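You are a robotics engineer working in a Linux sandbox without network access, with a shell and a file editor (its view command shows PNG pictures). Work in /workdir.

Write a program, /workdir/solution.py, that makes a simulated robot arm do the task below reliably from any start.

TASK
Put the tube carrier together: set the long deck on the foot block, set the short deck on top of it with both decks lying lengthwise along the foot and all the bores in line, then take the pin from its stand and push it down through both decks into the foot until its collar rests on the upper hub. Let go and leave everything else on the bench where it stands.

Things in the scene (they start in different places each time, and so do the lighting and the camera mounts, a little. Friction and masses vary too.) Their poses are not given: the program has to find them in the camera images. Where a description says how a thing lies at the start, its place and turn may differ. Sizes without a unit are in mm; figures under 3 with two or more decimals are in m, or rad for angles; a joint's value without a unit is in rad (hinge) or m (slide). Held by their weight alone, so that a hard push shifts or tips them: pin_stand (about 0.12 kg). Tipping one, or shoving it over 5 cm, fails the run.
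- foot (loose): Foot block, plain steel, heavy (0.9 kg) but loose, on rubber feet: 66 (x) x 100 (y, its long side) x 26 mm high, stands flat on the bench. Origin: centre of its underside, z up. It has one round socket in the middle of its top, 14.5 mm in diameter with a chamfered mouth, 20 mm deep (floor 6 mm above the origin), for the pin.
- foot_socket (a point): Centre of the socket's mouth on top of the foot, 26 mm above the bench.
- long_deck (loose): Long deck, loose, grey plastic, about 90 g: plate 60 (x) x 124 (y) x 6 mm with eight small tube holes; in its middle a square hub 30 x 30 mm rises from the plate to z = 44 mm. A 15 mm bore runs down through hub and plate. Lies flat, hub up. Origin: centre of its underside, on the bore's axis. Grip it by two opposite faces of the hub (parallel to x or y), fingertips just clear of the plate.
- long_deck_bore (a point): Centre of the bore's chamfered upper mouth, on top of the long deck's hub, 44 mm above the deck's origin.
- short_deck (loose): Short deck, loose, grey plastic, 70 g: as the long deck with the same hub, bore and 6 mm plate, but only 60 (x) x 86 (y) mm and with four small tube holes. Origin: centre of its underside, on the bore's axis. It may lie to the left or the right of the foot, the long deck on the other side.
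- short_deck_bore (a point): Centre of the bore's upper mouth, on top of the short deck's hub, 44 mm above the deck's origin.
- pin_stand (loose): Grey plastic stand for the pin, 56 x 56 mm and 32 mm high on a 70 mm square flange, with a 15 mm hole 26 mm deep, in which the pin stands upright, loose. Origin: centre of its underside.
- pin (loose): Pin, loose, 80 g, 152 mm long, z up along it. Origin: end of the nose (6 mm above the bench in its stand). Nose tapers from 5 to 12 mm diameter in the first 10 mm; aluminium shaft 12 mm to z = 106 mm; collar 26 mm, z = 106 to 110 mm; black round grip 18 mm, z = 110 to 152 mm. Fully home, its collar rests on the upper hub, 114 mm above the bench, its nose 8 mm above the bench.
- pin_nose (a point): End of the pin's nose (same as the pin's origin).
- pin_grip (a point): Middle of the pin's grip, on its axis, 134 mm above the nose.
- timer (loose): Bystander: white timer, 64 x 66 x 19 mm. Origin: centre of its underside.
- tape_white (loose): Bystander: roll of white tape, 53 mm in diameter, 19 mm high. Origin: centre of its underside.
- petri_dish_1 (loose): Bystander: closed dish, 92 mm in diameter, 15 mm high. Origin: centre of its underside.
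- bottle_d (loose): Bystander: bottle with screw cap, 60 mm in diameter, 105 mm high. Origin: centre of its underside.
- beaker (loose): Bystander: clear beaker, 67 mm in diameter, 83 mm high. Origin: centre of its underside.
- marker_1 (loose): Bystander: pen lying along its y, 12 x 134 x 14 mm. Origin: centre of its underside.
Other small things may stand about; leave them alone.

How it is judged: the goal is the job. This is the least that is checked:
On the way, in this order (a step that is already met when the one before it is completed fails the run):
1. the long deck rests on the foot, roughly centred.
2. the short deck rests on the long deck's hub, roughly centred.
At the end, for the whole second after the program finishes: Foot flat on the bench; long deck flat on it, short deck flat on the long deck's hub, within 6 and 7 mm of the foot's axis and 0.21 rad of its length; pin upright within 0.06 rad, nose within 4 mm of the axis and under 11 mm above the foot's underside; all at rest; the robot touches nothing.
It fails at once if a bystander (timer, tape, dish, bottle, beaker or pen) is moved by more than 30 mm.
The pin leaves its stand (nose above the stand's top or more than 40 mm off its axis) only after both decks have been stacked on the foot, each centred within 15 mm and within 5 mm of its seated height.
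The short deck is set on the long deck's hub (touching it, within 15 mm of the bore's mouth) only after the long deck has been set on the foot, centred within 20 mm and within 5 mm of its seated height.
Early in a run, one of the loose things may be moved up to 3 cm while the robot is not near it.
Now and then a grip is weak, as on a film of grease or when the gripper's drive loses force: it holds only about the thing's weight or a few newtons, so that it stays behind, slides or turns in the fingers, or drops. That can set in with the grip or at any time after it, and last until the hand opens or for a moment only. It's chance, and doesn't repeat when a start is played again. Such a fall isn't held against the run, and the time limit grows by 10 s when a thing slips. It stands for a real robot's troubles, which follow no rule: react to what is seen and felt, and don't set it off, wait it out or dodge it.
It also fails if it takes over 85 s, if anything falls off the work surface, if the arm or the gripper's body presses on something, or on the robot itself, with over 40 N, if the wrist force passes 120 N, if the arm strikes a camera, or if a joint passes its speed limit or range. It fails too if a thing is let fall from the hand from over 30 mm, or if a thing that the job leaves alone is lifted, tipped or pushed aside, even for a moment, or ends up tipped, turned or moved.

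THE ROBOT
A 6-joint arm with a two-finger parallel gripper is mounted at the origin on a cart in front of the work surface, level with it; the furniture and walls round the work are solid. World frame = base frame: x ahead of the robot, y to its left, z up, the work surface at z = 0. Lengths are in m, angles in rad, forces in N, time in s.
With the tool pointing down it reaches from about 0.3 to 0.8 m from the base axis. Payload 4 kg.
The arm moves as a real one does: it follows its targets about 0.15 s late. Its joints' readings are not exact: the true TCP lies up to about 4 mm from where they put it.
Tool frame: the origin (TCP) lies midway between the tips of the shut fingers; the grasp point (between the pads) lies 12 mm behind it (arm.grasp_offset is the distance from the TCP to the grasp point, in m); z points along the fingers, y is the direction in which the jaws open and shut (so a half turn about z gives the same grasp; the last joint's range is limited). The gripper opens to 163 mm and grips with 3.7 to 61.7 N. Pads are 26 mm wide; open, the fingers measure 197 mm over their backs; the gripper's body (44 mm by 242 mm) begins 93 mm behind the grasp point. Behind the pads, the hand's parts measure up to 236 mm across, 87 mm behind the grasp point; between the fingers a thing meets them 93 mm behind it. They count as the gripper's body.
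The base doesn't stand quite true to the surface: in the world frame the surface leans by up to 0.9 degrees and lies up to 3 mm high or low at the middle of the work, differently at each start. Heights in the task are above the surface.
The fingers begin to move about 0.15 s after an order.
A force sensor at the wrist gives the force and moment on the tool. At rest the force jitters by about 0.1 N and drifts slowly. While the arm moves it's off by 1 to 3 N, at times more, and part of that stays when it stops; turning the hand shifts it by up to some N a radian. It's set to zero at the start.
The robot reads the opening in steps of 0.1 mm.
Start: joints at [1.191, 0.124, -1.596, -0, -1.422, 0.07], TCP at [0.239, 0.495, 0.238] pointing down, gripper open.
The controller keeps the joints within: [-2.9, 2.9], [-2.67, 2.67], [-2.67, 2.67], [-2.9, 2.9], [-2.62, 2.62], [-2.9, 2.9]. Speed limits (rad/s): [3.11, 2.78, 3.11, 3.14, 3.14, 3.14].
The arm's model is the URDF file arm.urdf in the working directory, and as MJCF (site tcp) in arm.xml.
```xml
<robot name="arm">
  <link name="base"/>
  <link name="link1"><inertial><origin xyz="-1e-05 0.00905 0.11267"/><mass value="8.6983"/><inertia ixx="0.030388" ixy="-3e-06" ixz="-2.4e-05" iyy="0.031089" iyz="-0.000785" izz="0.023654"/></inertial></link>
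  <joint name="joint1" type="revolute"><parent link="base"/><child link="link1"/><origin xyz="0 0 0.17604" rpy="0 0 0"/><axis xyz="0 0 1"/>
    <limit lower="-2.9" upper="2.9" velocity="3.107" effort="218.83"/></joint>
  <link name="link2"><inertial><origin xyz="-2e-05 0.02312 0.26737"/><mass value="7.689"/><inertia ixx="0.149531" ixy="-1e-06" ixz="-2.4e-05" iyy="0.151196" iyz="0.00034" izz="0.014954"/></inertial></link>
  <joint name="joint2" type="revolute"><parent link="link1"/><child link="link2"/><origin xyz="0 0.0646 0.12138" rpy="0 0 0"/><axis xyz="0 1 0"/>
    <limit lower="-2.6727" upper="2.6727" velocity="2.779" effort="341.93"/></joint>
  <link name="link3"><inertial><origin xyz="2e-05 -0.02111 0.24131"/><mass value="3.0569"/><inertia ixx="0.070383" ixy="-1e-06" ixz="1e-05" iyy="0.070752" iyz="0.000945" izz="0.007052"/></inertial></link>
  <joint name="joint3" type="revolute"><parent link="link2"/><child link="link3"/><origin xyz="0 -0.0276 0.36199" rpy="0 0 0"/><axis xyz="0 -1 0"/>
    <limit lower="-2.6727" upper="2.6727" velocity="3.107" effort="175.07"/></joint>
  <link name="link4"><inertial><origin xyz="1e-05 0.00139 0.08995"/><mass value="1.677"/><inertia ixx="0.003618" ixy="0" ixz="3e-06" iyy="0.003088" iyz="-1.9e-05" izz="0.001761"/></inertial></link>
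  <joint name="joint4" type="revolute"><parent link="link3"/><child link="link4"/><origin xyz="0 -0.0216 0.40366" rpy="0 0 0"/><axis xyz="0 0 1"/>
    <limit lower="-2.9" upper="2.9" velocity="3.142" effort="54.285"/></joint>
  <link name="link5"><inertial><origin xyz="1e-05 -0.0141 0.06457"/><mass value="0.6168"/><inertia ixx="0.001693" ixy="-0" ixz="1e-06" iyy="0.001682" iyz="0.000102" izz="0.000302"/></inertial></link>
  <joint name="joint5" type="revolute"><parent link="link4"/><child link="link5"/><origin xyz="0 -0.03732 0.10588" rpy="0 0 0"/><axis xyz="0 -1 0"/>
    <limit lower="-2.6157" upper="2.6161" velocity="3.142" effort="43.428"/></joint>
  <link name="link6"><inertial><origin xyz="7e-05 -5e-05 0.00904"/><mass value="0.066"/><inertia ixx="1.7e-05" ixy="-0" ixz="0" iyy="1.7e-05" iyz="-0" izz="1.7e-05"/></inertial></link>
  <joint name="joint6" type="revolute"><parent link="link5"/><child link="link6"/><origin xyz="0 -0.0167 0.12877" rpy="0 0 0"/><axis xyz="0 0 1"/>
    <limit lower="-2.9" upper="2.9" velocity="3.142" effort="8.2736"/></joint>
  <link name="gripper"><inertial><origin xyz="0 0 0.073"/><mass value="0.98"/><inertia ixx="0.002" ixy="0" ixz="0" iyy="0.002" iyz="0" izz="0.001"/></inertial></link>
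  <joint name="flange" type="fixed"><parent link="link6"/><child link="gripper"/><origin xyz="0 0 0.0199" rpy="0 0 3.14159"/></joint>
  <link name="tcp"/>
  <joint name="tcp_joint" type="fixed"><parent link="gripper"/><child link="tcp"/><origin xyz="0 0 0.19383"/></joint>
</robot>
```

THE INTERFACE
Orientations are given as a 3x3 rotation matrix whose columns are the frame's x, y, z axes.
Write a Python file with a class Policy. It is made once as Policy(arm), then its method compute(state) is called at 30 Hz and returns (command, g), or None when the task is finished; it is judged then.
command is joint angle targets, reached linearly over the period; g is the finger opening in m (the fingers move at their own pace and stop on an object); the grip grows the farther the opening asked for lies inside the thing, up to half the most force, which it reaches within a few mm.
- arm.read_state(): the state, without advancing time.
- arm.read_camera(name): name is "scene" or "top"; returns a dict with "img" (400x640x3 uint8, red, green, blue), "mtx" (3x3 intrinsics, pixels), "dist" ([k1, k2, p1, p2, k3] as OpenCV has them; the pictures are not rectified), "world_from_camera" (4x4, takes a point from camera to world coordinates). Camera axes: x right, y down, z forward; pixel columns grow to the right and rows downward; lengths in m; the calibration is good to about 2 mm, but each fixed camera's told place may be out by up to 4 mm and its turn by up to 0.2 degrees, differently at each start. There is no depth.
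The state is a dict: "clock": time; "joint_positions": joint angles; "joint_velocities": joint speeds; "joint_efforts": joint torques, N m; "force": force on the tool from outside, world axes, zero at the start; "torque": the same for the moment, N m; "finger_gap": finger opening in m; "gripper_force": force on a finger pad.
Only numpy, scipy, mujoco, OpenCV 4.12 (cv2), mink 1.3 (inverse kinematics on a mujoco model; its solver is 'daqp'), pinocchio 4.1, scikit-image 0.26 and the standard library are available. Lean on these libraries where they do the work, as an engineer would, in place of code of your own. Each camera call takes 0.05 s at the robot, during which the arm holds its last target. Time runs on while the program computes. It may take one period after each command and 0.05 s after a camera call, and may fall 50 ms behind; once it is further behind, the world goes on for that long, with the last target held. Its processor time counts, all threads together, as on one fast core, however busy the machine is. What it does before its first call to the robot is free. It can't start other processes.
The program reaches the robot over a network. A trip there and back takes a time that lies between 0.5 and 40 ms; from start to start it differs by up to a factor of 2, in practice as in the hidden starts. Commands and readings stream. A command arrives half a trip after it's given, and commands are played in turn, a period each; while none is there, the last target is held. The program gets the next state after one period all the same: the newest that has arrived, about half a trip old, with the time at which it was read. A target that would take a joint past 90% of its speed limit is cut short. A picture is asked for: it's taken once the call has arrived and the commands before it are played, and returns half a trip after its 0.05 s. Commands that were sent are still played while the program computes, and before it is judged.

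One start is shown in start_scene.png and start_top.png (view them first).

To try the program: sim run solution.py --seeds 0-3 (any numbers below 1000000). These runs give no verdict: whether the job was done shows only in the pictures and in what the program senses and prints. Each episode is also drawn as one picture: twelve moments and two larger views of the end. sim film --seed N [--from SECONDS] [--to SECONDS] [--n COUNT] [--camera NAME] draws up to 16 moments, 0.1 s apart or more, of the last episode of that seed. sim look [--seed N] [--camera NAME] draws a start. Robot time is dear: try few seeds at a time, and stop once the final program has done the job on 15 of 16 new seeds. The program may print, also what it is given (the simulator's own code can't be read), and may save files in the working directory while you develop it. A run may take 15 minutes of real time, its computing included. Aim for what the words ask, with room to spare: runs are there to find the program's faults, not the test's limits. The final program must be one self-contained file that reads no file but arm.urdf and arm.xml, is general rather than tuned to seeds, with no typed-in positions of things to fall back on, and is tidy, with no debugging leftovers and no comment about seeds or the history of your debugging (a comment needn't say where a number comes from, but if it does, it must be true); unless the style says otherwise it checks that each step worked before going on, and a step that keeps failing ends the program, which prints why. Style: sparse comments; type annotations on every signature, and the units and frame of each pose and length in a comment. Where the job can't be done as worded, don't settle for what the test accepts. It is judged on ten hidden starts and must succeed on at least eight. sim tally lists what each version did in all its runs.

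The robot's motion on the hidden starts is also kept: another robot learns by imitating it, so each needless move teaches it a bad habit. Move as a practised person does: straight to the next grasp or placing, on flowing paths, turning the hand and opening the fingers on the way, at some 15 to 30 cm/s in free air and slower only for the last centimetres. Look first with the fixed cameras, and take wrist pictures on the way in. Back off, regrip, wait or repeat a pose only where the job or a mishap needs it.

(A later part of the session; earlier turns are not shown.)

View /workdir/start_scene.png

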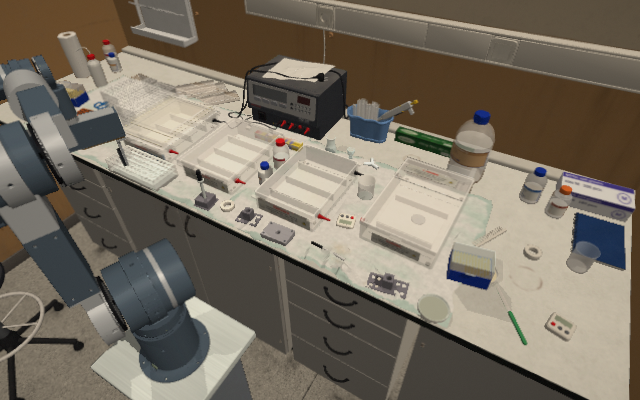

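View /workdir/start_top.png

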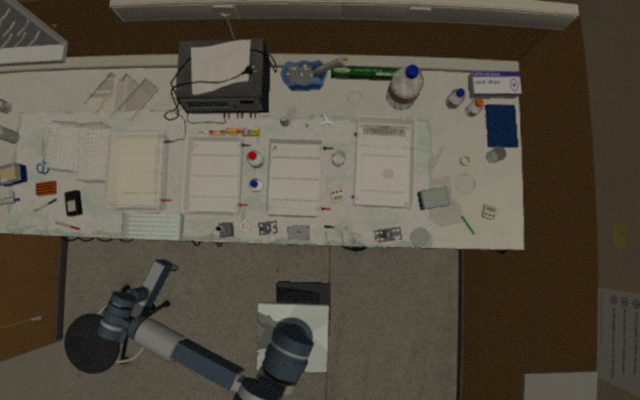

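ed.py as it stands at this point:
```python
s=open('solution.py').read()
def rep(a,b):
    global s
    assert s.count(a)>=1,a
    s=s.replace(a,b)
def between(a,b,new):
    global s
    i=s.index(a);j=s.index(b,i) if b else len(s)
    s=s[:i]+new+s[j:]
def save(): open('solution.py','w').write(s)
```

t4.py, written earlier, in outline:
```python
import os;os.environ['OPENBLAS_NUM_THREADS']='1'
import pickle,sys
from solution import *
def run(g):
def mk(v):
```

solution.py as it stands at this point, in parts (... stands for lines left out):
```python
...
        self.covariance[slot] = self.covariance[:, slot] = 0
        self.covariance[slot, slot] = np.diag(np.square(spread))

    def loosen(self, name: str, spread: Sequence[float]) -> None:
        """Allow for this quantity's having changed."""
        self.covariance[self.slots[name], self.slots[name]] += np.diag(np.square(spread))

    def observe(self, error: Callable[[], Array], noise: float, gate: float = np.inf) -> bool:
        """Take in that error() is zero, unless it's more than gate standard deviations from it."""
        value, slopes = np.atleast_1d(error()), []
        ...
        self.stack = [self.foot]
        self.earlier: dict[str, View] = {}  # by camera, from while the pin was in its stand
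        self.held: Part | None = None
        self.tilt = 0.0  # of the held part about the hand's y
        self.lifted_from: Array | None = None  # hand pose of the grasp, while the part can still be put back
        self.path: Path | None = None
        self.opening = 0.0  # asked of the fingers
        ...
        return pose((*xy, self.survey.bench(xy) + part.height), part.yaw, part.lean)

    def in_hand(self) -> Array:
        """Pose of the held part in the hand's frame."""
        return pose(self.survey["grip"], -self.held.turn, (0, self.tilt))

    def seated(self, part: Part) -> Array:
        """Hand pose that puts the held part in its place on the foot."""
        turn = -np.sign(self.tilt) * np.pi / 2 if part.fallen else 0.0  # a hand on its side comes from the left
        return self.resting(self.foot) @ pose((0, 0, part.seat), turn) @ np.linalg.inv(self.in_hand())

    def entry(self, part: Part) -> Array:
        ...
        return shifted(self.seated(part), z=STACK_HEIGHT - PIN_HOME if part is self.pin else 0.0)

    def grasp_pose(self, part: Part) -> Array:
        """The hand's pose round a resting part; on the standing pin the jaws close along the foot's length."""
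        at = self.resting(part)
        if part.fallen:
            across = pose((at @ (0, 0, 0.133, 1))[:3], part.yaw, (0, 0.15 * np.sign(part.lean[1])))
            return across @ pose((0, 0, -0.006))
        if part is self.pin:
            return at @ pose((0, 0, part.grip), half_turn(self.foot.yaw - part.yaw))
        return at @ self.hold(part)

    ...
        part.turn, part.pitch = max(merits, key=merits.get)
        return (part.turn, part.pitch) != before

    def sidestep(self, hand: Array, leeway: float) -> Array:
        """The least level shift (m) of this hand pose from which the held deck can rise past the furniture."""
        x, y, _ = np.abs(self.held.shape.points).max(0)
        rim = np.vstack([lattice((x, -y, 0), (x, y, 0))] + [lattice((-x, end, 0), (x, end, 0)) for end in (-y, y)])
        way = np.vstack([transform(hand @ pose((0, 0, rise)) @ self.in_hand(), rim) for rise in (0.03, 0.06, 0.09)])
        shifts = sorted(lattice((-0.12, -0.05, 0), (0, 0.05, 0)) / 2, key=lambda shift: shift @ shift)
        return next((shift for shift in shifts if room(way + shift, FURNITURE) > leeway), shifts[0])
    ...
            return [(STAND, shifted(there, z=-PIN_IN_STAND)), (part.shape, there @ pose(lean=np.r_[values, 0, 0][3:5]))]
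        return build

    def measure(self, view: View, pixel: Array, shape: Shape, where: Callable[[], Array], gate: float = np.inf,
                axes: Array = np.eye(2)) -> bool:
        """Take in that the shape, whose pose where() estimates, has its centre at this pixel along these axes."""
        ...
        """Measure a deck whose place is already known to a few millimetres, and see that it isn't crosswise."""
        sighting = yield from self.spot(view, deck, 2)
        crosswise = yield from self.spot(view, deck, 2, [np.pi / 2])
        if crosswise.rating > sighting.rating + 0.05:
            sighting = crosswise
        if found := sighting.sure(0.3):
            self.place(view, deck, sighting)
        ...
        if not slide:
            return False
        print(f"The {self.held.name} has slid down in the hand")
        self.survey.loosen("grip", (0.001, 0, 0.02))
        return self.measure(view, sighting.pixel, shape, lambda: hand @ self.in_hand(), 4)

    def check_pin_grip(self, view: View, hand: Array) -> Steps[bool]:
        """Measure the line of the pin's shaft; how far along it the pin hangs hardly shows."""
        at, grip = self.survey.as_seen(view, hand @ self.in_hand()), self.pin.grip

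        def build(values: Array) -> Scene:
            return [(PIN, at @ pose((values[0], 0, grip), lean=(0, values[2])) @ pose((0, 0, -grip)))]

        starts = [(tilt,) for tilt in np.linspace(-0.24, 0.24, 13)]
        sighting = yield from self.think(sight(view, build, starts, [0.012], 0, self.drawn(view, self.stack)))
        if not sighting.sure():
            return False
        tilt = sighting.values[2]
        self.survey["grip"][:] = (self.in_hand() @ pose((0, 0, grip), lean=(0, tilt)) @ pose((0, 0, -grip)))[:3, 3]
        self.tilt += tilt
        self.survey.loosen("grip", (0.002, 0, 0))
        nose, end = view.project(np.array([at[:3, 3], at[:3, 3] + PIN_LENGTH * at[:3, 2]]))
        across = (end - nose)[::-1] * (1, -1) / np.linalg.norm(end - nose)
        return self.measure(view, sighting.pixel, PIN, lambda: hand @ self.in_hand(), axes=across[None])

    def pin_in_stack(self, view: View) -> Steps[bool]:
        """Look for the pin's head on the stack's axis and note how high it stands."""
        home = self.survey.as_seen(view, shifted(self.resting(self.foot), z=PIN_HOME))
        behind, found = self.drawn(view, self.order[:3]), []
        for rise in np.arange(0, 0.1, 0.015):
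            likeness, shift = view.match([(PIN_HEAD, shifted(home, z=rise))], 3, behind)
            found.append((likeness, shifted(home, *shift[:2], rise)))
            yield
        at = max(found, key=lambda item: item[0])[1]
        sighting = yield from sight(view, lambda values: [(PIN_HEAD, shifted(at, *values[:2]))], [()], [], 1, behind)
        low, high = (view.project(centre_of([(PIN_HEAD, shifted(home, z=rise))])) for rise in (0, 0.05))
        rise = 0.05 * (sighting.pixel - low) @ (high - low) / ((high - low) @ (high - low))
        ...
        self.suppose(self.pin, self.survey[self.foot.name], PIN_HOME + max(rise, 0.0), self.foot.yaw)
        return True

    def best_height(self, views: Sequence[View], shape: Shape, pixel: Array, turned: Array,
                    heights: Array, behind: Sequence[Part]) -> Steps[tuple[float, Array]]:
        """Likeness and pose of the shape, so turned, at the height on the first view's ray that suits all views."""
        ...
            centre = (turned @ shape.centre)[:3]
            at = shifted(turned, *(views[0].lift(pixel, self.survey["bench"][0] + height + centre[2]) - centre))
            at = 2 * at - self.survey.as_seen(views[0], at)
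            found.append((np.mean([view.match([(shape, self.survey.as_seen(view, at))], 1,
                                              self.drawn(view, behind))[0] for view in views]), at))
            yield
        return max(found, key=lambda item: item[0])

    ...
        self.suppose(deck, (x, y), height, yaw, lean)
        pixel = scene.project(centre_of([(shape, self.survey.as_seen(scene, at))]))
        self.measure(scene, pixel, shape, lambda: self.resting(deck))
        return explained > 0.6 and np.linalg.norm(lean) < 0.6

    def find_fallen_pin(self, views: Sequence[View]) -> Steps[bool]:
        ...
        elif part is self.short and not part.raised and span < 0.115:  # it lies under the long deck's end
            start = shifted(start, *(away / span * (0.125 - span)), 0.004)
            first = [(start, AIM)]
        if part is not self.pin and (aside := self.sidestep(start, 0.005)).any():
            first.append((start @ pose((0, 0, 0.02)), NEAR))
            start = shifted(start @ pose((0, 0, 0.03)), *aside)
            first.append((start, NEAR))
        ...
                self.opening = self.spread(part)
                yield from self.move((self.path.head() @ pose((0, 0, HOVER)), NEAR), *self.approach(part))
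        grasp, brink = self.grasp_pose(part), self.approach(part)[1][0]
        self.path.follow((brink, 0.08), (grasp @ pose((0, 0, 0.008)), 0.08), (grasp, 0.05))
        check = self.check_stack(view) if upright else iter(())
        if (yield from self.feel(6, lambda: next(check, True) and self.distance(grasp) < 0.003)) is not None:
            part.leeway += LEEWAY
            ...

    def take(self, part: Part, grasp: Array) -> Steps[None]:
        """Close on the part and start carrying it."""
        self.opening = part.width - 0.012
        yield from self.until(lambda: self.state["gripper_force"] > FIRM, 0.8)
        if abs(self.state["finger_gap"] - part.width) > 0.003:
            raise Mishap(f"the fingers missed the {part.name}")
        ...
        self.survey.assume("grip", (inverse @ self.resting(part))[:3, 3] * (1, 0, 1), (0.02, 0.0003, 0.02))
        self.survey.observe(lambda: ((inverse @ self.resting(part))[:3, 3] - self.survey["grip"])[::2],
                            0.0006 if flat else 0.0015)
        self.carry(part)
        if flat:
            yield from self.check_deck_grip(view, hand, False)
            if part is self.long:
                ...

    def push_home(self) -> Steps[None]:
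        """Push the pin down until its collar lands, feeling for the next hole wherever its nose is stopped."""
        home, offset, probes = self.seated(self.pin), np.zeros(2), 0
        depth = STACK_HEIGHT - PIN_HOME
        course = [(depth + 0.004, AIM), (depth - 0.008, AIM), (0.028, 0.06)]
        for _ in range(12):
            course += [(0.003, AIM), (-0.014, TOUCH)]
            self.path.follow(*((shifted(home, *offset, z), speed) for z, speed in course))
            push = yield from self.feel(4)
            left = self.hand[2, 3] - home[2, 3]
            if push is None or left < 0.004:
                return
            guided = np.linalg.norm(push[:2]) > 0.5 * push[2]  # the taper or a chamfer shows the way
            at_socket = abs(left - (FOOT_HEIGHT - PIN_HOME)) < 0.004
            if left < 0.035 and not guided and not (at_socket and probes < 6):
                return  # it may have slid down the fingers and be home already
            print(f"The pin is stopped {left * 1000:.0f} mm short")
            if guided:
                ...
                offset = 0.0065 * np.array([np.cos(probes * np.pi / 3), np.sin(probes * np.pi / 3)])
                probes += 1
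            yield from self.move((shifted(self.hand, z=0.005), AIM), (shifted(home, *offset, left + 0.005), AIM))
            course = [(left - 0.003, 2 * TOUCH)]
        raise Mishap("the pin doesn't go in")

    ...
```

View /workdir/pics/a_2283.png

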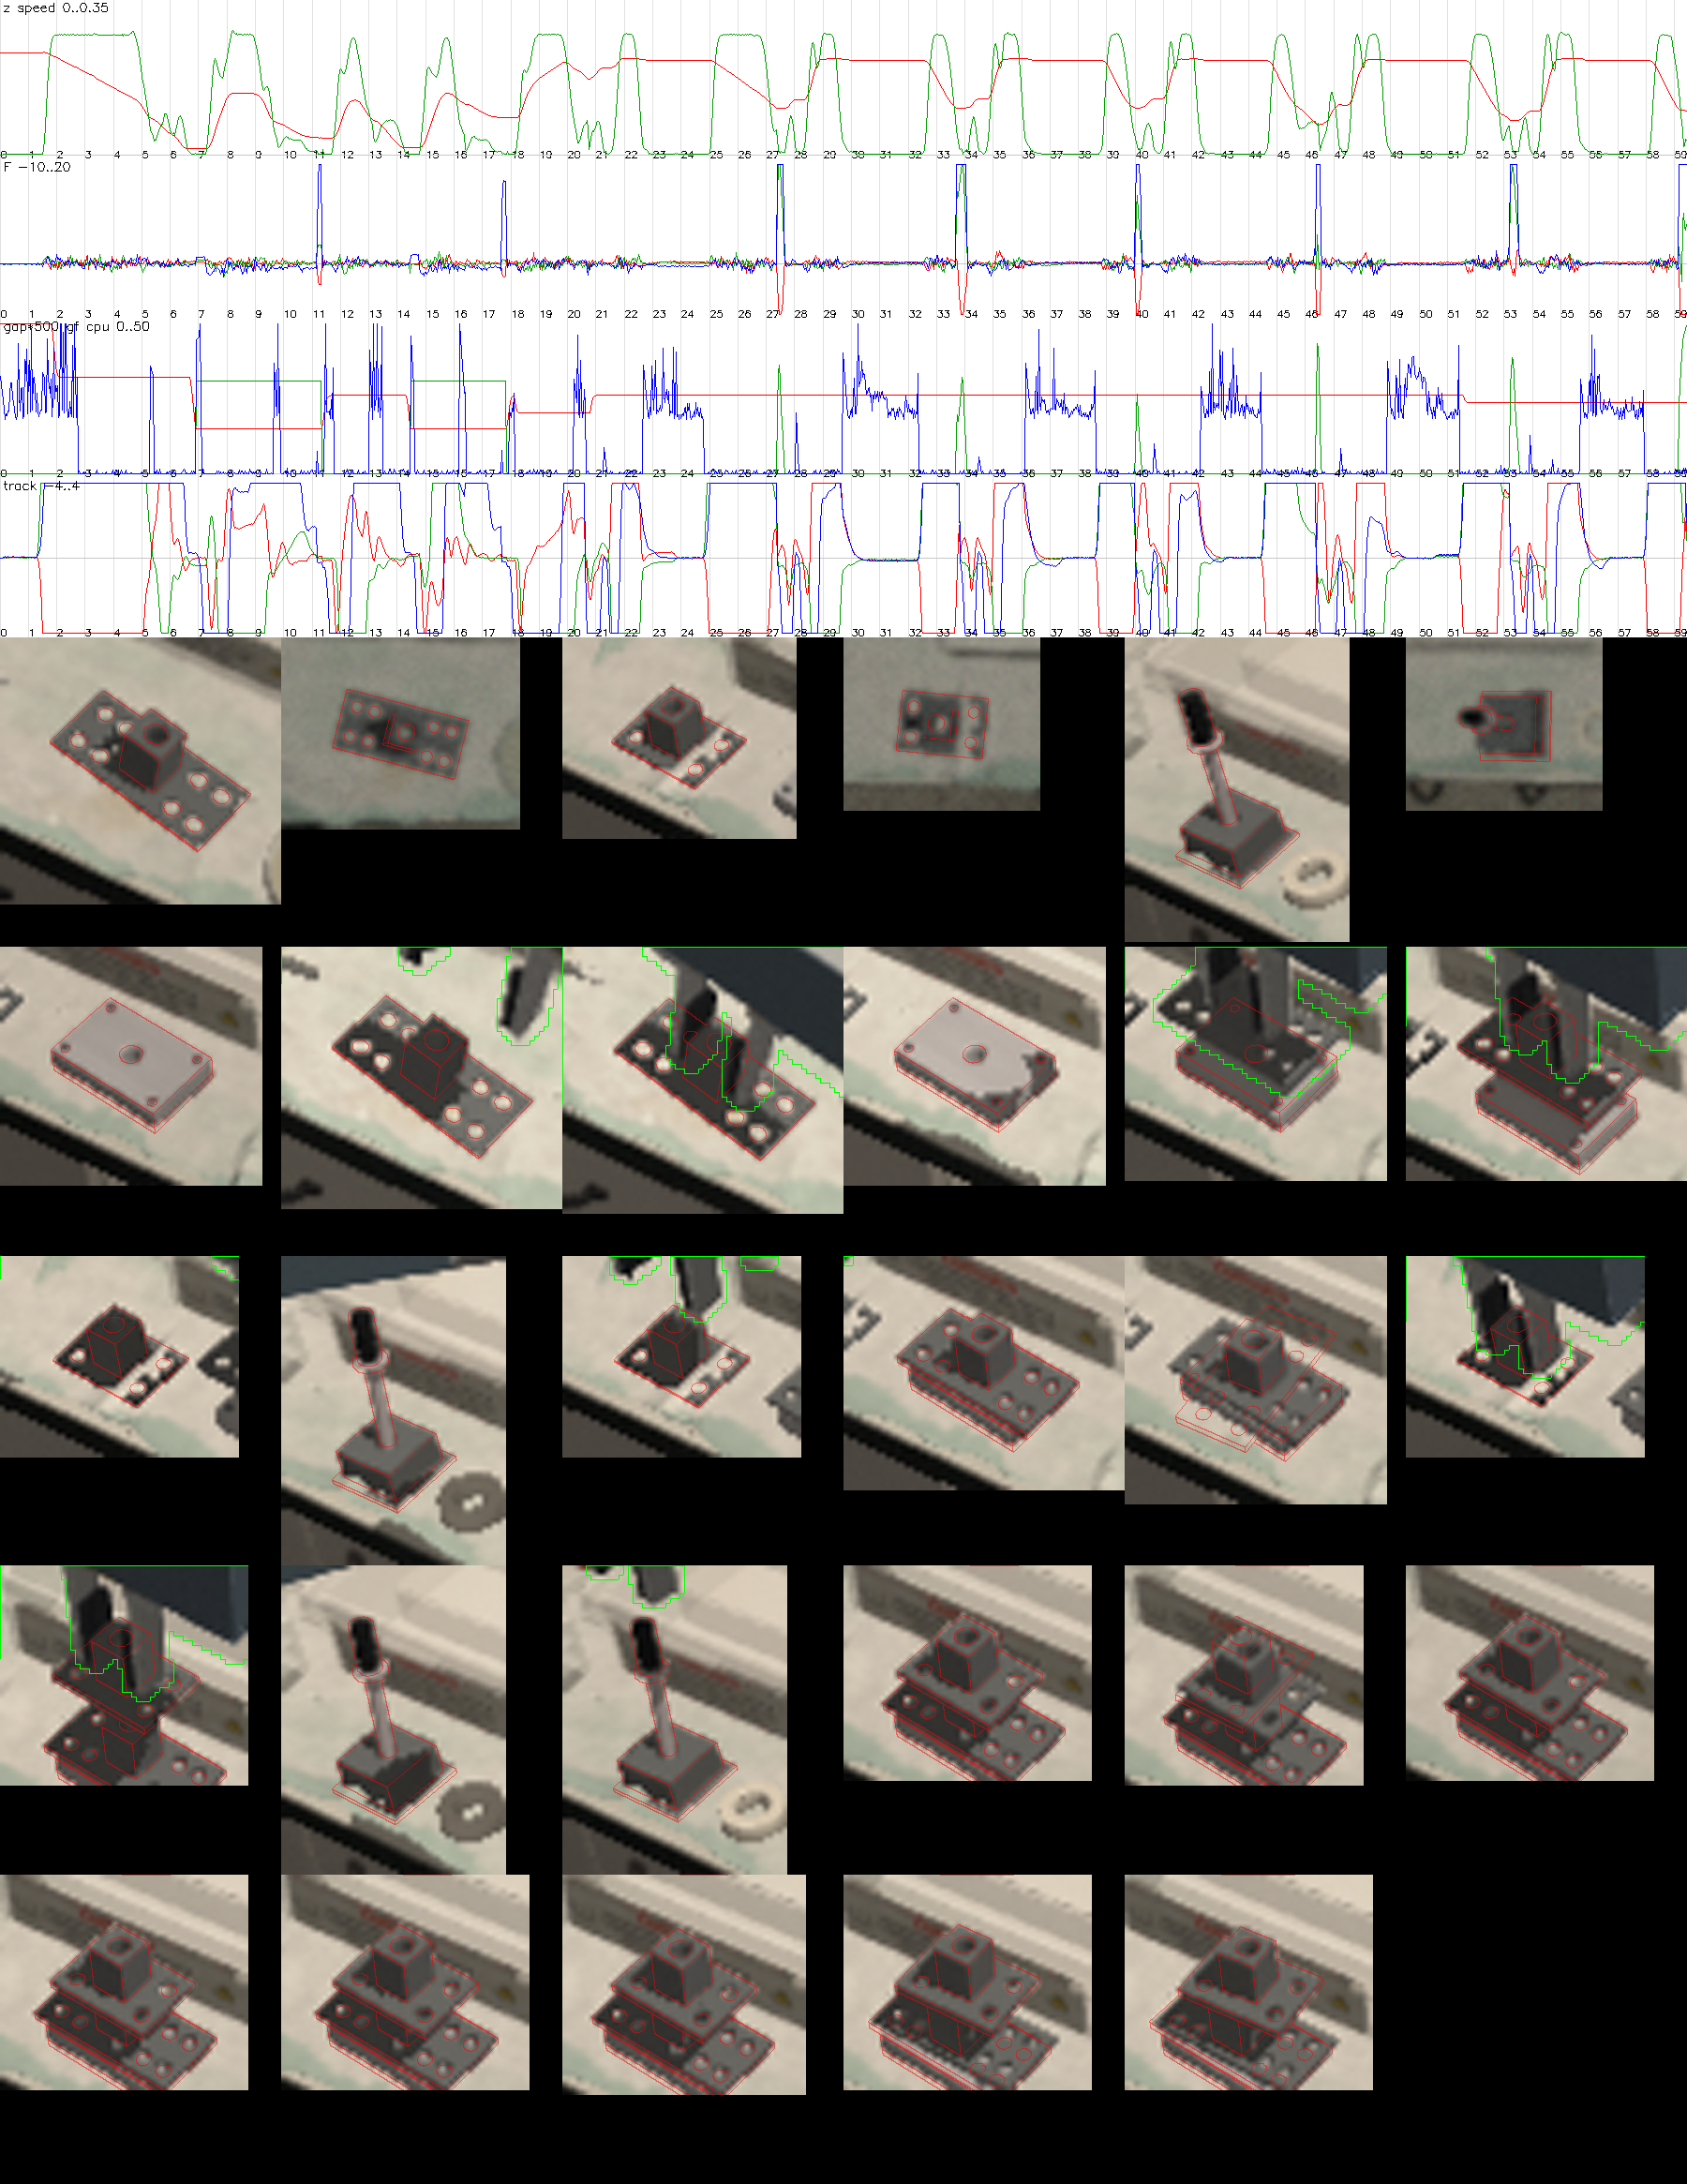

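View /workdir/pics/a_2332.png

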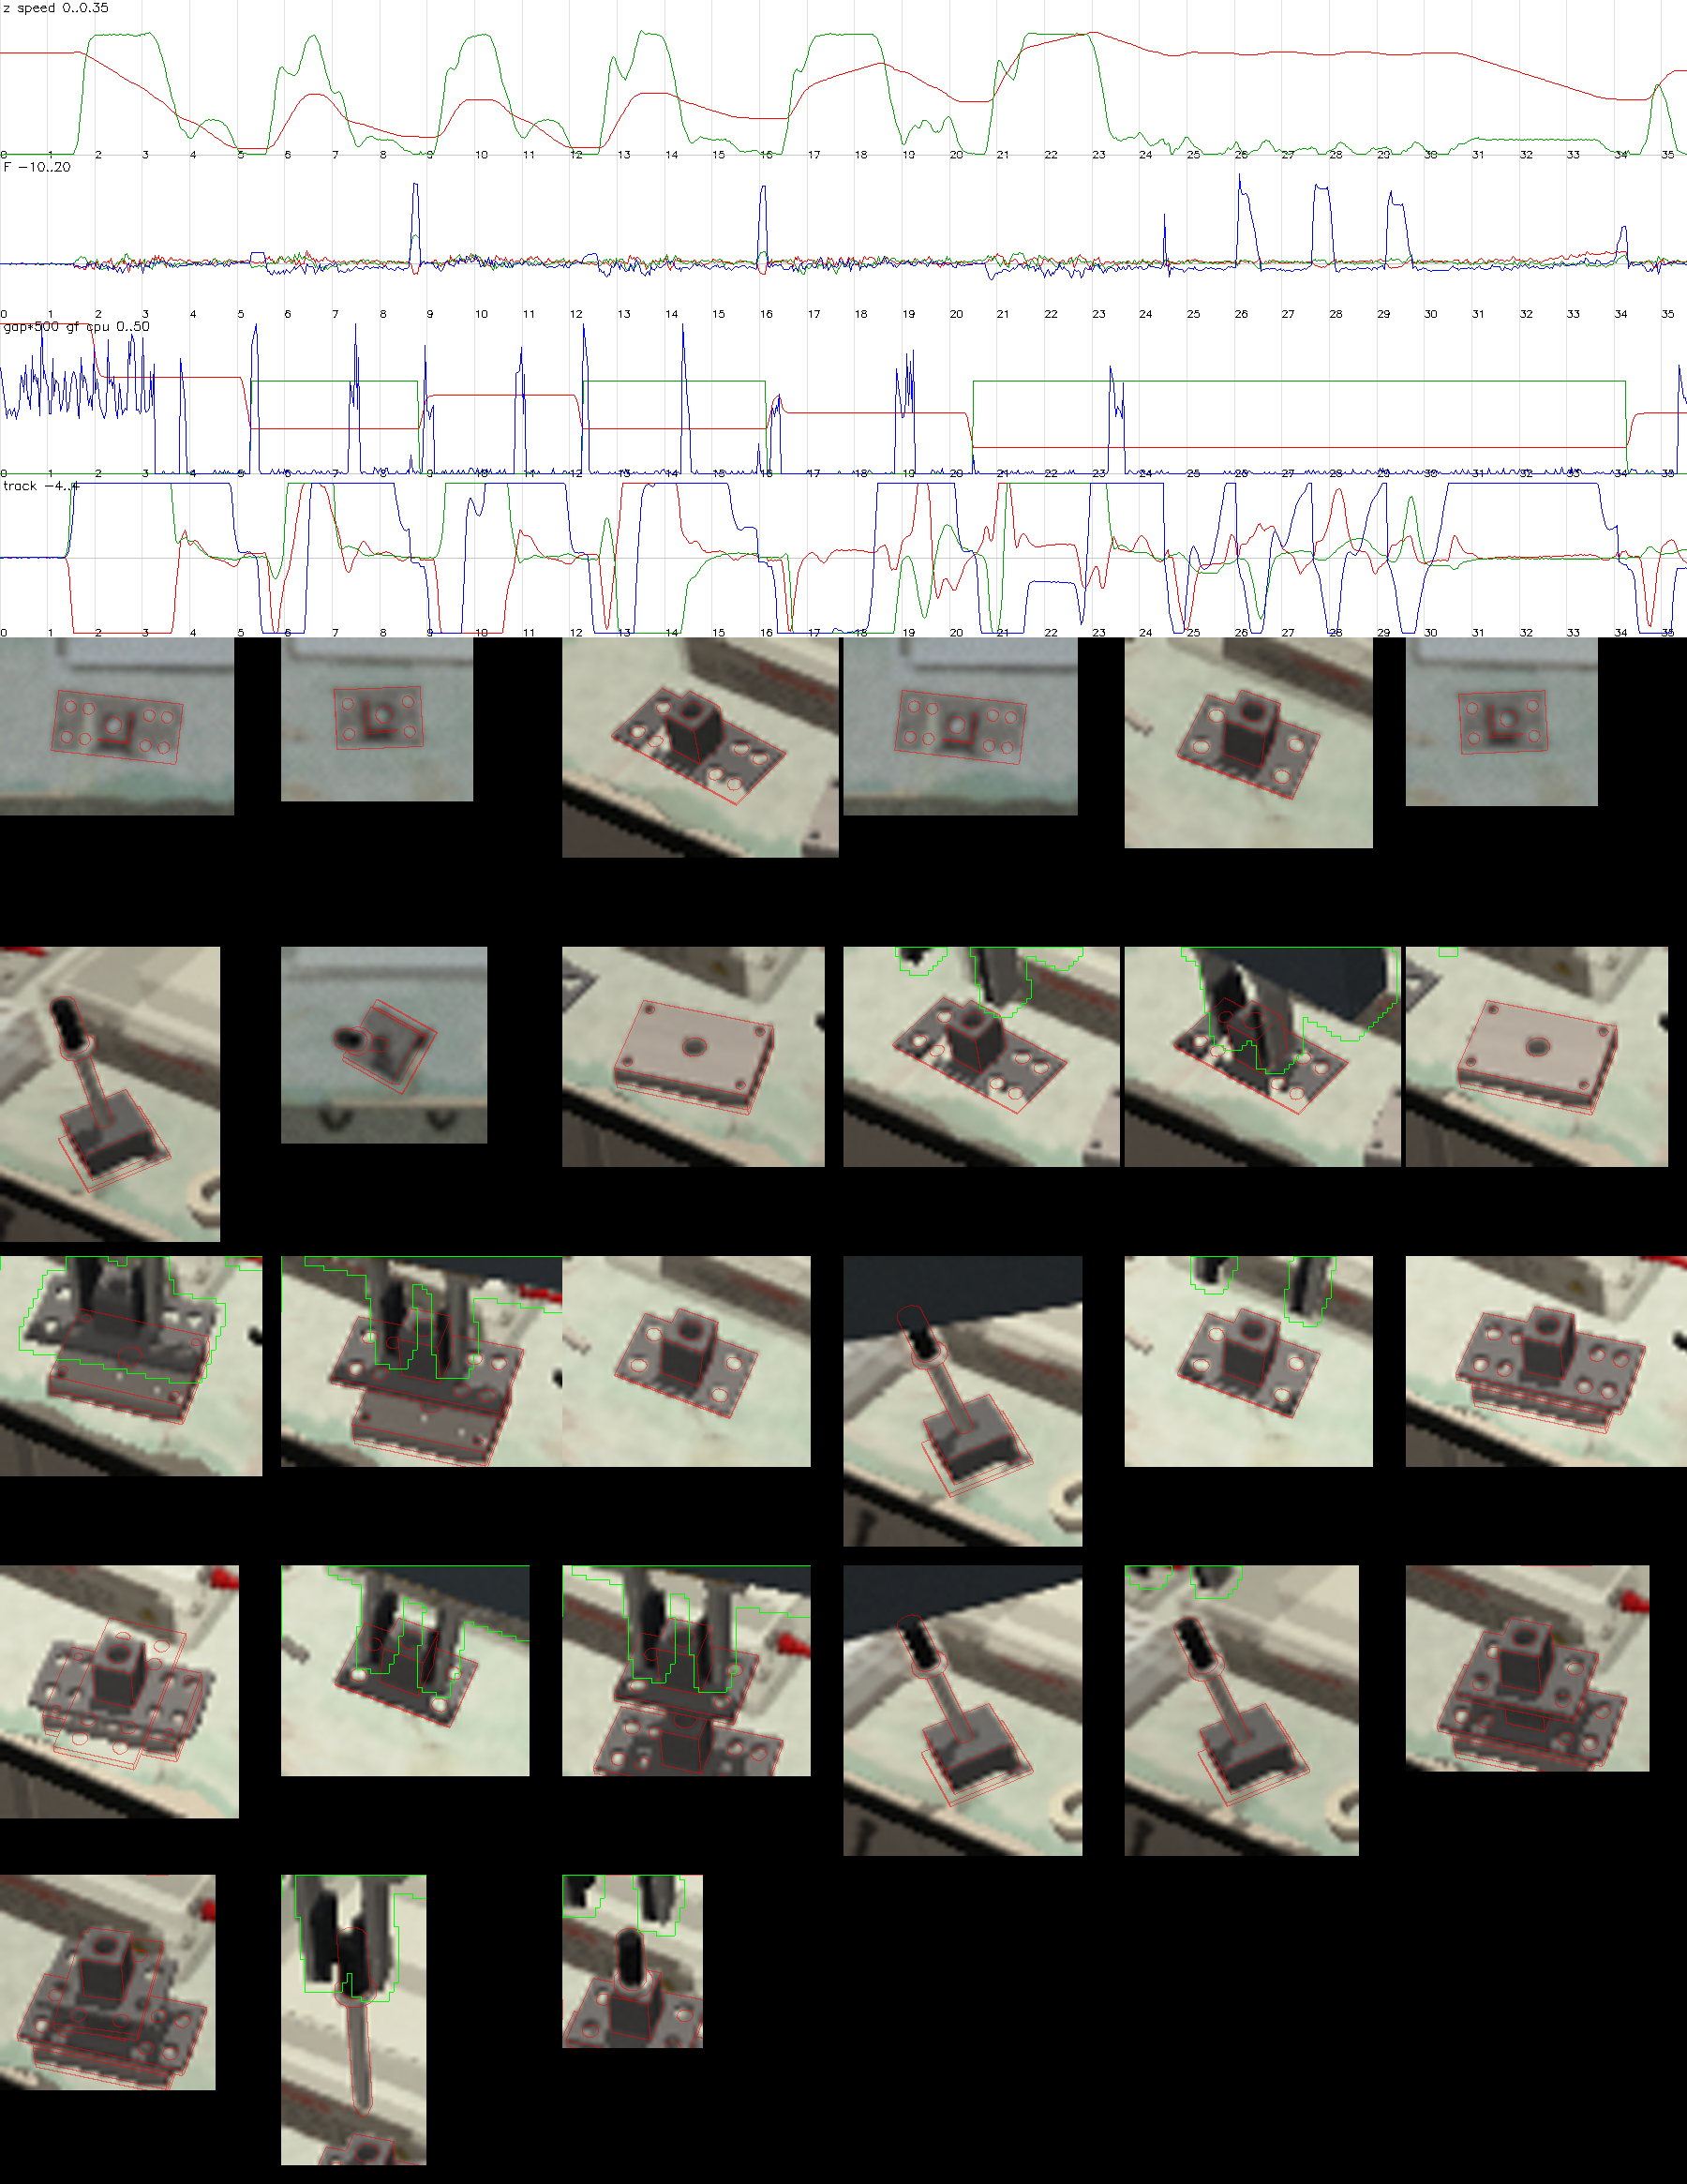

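```bash
cd /workdir && grep -n "tilt\|\"grip\"\|loosen" solution.py && cat > e4.py <<'E'
from ed import *
# tilt joins the survey
rep('''        self.tilt = 0.0  # of the held part about the hand's y
''','')
between('''    def loosen(''','''    def observe''','''    def loosen(self, name: str, change: Sequence[float]) -> None:
        """Allow for this quantity's having changed by some multiple of this, about one either way."""
        self.covariance[self.slots[name], self.slots[name]] += np.outer(change, change)

''')
rep('''        """Pose of the held part in the hand's frame."""
        return pose(self.survey["grip"], -self.held.turn, (0, self.tilt))
''','''        """Pose of the held part in the hand's frame; it can tilt about the hand's y only."""
        *origin, tilt = self.survey["grip"]
        return pose(origin, -self.held.turn, (0, tilt))

    def pin_heading(self) -> float:
        """The hand's yaw for the pin: the foot's, unless that would hide the pin's tilt from the scene camera."""
        return min(self.foot.yaw, 0.0)
''')
rep('''        turn = -np.sign(self.tilt) * np.pi / 2 if part.fallen else 0.0  # a hand on its side comes from the left
''','''        turn = self.pin_heading() - self.foot.yaw if part is self.pin else 0.0
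        if part.fallen:  # a hand on its side comes from the left
            turn = -np.sign(self.survey["grip"][3]) * np.pi / 2
''')
rep('''"""The hand's pose round a resting part; on the standing pin the jaws close along the foot's length."""''','''"""The hand's pose round a resting part."""''')
rep("half_turn(self.foot.yaw - part.yaw))","half_turn(self.pin_heading() - part.yaw))")
rep('self.survey.loosen("grip", (0.001, 0, 0.02))','self.survey.loosen("grip", 0.02 * np.r_[hand[2, :3], 0])')
between('''    def check_pin_grip''','''    def pin_in_stack''','''    def check_pin_grip(self, view: View, hand: Array) -> Steps[bool]:
        """Measure the line of the pin's shaft; how far along it the pin hangs hardly shows."""
        at = self.survey.as_seen(view, hand @ self.in_hand())
        pivot = transform(at, np.array([0, 0, self.pin.grip]))
        facing = pose(pivot, np.arctan2(*(pivot - view.place)[1::-1]))

        def build(values: Array) -> Scene:
            return [(PIN, facing @ pose((0, values[1], 0), lean=(values[2], 0)) @ np.linalg.inv(facing) @ at)]

        starts = [(lean,) for lean in np.linspace(-0.21, 0.21, 15)]
        sighting = yield from self.think(sight(view, build, starts, [0.01], 0, self.drawn(view, self.stack)))
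        if not sighting.sure():
            return False
        marks = np.array([(0, 0, 0.015), (0, 0, 0.09)])
        seen = view.project(transform(build(sighting.values)[0][1], marks))
        across = (seen[1] - seen[0])[::-1] * (1, -1) / np.linalg.norm(seen[1] - seen[0])

        def error() -> Array:
            return (view.project(transform(self.survey.as_seen(view, hand @ self.in_hand()), marks)) - seen) @ across

        if self.survey.observe(error, 0.15, 3):
            return True
        print("The pin has swung in the hand")
        for _ in range(2):
            self.survey.loosen("grip", 0.1 * np.r_[-self.pin.grip * self.in_hand()[:3, 0], 1])
            self.survey.observe(error, 0.15)
        return True

''')
between('''    def measure(self''','''    def spot''','''    def measure(self, view: View, pixel: Array, shape: Shape, where: Callable[[], Array], gate: float = np.inf) -> bool:
        """Take in that the shape, whose pose where() estimates, has its centre at this pixel."""
        def error() -> Array:
            return view.project(centre_of([(shape, self.survey.as_seen(view, where()))])) - pixel
        return self.survey.observe(error, 0.15 if view.name == "scene" else 0.25, gate)

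''')
between('''        self.opening = part.width - 0.012
''','''        self.carry(part)
''','''        def closed() -> bool:
            return abs(self.state["finger_gap"] - part.width) < 0.003

        self.opening = part.width - 0.012
        yield from self.until(lambda: closed() and self.state["gripper_force"] > FIRM, 0.8)
        if not closed():
            raise Mishap(f"the fingers missed the {part.name}")
        flat = part is not self.pin and not part.height
        view, hand = self.picture() if flat else (None, self.hand)

        # Closing centres the part between the jaws and leaves its other two coordinates as they were.
        inverse = np.linalg.inv(hand)
        inside = inverse @ self.resting(part)
        tilt = np.arctan2(inside[0, 2], inside[2, 2]) if part is self.pin else part.pitch
        self.held, self.lifted_from = part, grasp
        self.survey.assume("grip", (inside[0, 3], 0, inside[2, 3], tilt),
                           (0.02, 0.0003, 0.02, 0.02 if part is self.pin else 0.0))
        self.survey.observe(lambda: (inverse @ self.resting(part))[:3:2, 3] - self.survey["grip"][::2],
                            0.0006 if flat else 0.0015)
''')
# crosswise test
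rep('''        if crosswise.rating > sighting.rating + 0.05:
''','''        if crosswise.rating > sighting.rating + 0.12 and np.linalg.norm(crosswise.values[:2]) < 0.006:
''')
# a dropped deck cannot be inside the stack
rep('''            found.append((np.mean([view.match([(shape, self.survey.as_seen(view, at))], 1,
                                              self.drawn(view, behind))[0] for view in views]), at))
''','''            likeness = np.mean([view.match([(shape, self.survey.as_seen(view, at))], 1, self.drawn(view, behind))[0]
                                for view in views])
            found.append((-1.0 if behind and self.sunk(at) else likeness, at))
''')
rep('''    def best_height(''','''    def sunk(self, at: Array) -> bool:
        """Whether a deck at this pose would be inside the stack."""
        top = self.resting(self.stack[-1]) @ (0, 0, self.stack[-1].top, 1)
        return top[2] - at[2, 3] > max(0.012, 1.3 * np.linalg.norm(at[:2, 3] - top[:2]) - 0.008)

    def best_height(''')
rep("return explained > 0.6 and np.linalg.norm(lean) < 0.6","return explained > 0.6 and np.linalg.norm(lean) < 0.6 and not self.sunk(at)")
rep('''        self.path.follow((brink, 0.08), (grasp @ pose((0, 0, 0.008)), 0.08), (grasp, 0.05))
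''','''        speed = 0.08 if upright else 0.025
        self.path.follow((brink, speed), (grasp @ pose((0, 0, 0.008)), speed), (grasp, min(speed, 0.05)))
''')
# a graze is not a stop
between('''        home, offset, probes = self.seated''','''            guided =''','''        home, offset, probes = self.seated(self.pin), np.zeros(2), 0
        depth, free, left, first = STACK_HEIGHT - PIN_HOME, self.state["force"], np.inf, []
        course = (depth - 0.008, AIM), (0.028, 0.06), (0.003, AIM), (-0.014, TOUCH)
        for _ in range(12):
            legs = first + [leg for leg in course if leg[0] < left - 0.003]
            self.path.follow(*((shifted(home, *offset, z), speed) for z, speed in legs))
            push = yield from self.feel(4)
            left, first = self.hand[2, 3] - home[2, 3], []
            if push is None or left < 0.004:
                return
            yield from self.pause(0.1)
            if np.linalg.norm(self.state["force"] - free) < 4:
                continue  # it only grazed a chamfer
''')
rep("depth, free, left, first = STACK_HEIGHT - PIN_HOME, self.state[\"force\"], np.inf, []\n","depth, free, left = STACK_HEIGHT - PIN_HOME, self.state[\"force\"], np.inf\n        first = [(depth + 0.004, AIM)]\n")
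rep("            course = [(left - 0.003, 2 * TOUCH)]","            first = [(left - 0.003, 2 * TOUCH)]")
# pull a wedged deck out level
rep('''    def sidestep(self, hand: Array, leeway: float) -> Array:
        """The least level shift (m) of this hand pose from which the held deck can rise past the furniture."""''','''    def sidestep(self, hand: Array, leeway: float, rises: Sequence[float] = (0.03, 0.06, 0.09)) -> Array:
        """The least level shift (m) of this hand pose from which the held deck can rise clear of the furniture."""''')
rep("for rise in (0.03, 0.06, 0.09)])","for rise in rises])")
rep('''        if part is not self.pin and (aside := self.sidestep(start, 0.005)).any():
''','''        elif part is not self.pin and self.sidestep(start, 0.0, [0]).any():  # it may be wedged under a tank
            start = shifted(self.hand, *self.sidestep(self.hand, 0.008, [0]))
            first = [(start, 2 * TOUCH)]
            self.survey.loosen("grip", (0.003, 0, 0, 0))
        if part is not self.pin and (aside := self.sidestep(start, 0.005)).any():
''')
save()
E
python e4.py; grep -n "self.tilt" solution.py; awk 'length>120{print FILENAME": "FNR}' solution.py; sed -n '/def push_home/,/def insert/p' solution.py
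cat > t19.py <<'E'
from t4 import *
import solution
L=pickle.load(open('data/r_-0.2283_-0.5915.pkl','rb'));V=L['v']
P=Policy(None);P.began=1e9;a,b=mk(V[0]),mk(V[1]);P.picture=lambda c='scene':((a,b)[c=='top'],None);P.path=Path(pose((.24,.5,.24)));run(P.look_round())
P.suppose(P.long,P.survey['foot'],P.long.seat,P.foot.yaw);P.stack.append(P.long)
for i,v in enumerate(V):
    if v[1]=='top' and i>2:
        print(v[0],run(P.find_deck((mk(V[i-1]),mk(v)),P.short)),(P.survey['short deck']-P.survey['foot'])*1000,P.short.height,P.short.yaw-P.foot.yaw,P.short.lean)
E
python t19.py
```

```text
162:    return shape.round([(26, 106), (26, 110)], "collar", 0.65).round([(18, 110), (18, 152)], "grip", 0.1)
397:    def loosen(self, name: str, spread: Sequence[float]) -> None:
526:        self.tilt = 0.0  # of the held part about the hand's y
604:        return pose(self.survey["grip"], -self.held.turn, (0, self.tilt))
608:        turn = -np.sign(self.tilt) * np.pi / 2 if part.fallen else 0.0  # a hand on its side comes from the left
806:        self.survey.loosen("grip", (0.001, 0, 0.02))
816:        starts = [(tilt,) for tilt in np.linspace(-0.24, 0.24, 13)]
820:        tilt = sighting.values[2]
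821:        self.survey["grip"][:] = (self.in_hand() @ pose((0, 0, grip), lean=(0, tilt)) @ pose((0, 0, -grip)))[:3, 3]
822:        self.tilt += tilt
823:        self.survey.loosen("grip", (0.002, 0, 0))
970:        return part.width + (0.017 if part.turn else 0.022 if "grip" in self.survey.slots else 0.034)
1073:        self.held, self.lifted_from, self.tilt = part, grasp, np.arctan2(x, z) if part.fallen else part.pitch
1074:        self.survey.assume("grip", (inverse @ self.resting(part))[:3, 3] * (1, 0, 1), (0.02, 0.0003, 0.02))
1075:        self.survey.observe(lambda: ((inverse @ self.resting(part))[:3, 3] - self.survey["grip"])[::2],
    def push_home(self) -> Steps[None]:
        """Push the pin down until its collar lands, feeling for the next hole wherever its nose is stopped."""
        home, offset, probes = self.seated(self.pin), np.zeros(2), 0
        depth, free, left = STACK_HEIGHT - PIN_HOME, self.state["force"], np.inf
        first = [(depth + 0.004, AIM)]
        course = (depth - 0.008, AIM), (0.028, 0.06), (0.003, AIM), (-0.014, TOUCH)
        for _ in range(12):
            legs = first + [leg for leg in course if leg[0] < left - 0.003]
            self.path.follow(*((shifted(home, *offset, z), speed) for z, speed in legs))
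            push = yield from self.feel(4)
            left, first = self.hand[2, 3] - home[2, 3], []
            if push is None or left < 0.004:
                return
            yield from self.pause(0.1)
            if np.linalg.norm(self.state["force"] - free) < 4:
                continue  # it only grazed a chamfer
            guided = np.linalg.norm(push[:2]) > 0.5 * push[2]  # the taper or a chamfer shows the way
            at_socket = abs(left - (FOOT_HEIGHT - PIN_HOME)) < 0.004
            if left < 0.035 and not guided and not (at_socket and probes < 6):
                return  # it may have slid down the fingers and be home already
            print(f"The pin is stopped {left * 1000:.0f} mm short")
            if guided:
                offset = offset + 0.0015 * push[:2] / np.linalg.norm(push[:2])
            else:
                offset = 0.0065 * np.array([np.cos(probes * np.pi / 3), np.sin(probes * np.pi / 3)])
                probes += 1
            yield from self.move((shifted(self.hand, z=0.005), AIM), (shifted(home, *offset, left + 0.005), AIM))
            first = [(left - 0.003, 2 * TOUCH)]
        raise Mishap("the pin doesn't go in")

    def insert(self) -> Steps[None]:
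22.675 True [0.43 0.66] 0.06999999999999999 0.013254734818129998 [0. 0.]
29.7167 True [1.09 0.01] 0.06999999999999999 0.017670908479674452 [0. 0.]
36.1583 True [ 1.78 -1.09] 0.06999999999999999 0.021042654474314526 [0. 0.]
42.3083 True [ 3.14 -1.74] 0.06999999999999999 0.008318066679892988 [0. 0.]
48.8833 True [12.68 -1.29] 0.06999999999999999 0.11473287700682078 [0. 0.]
55.6917 True [11.84 -4.01] 0.06999999999999999 0.14632148751820528 [0. 0.]
```

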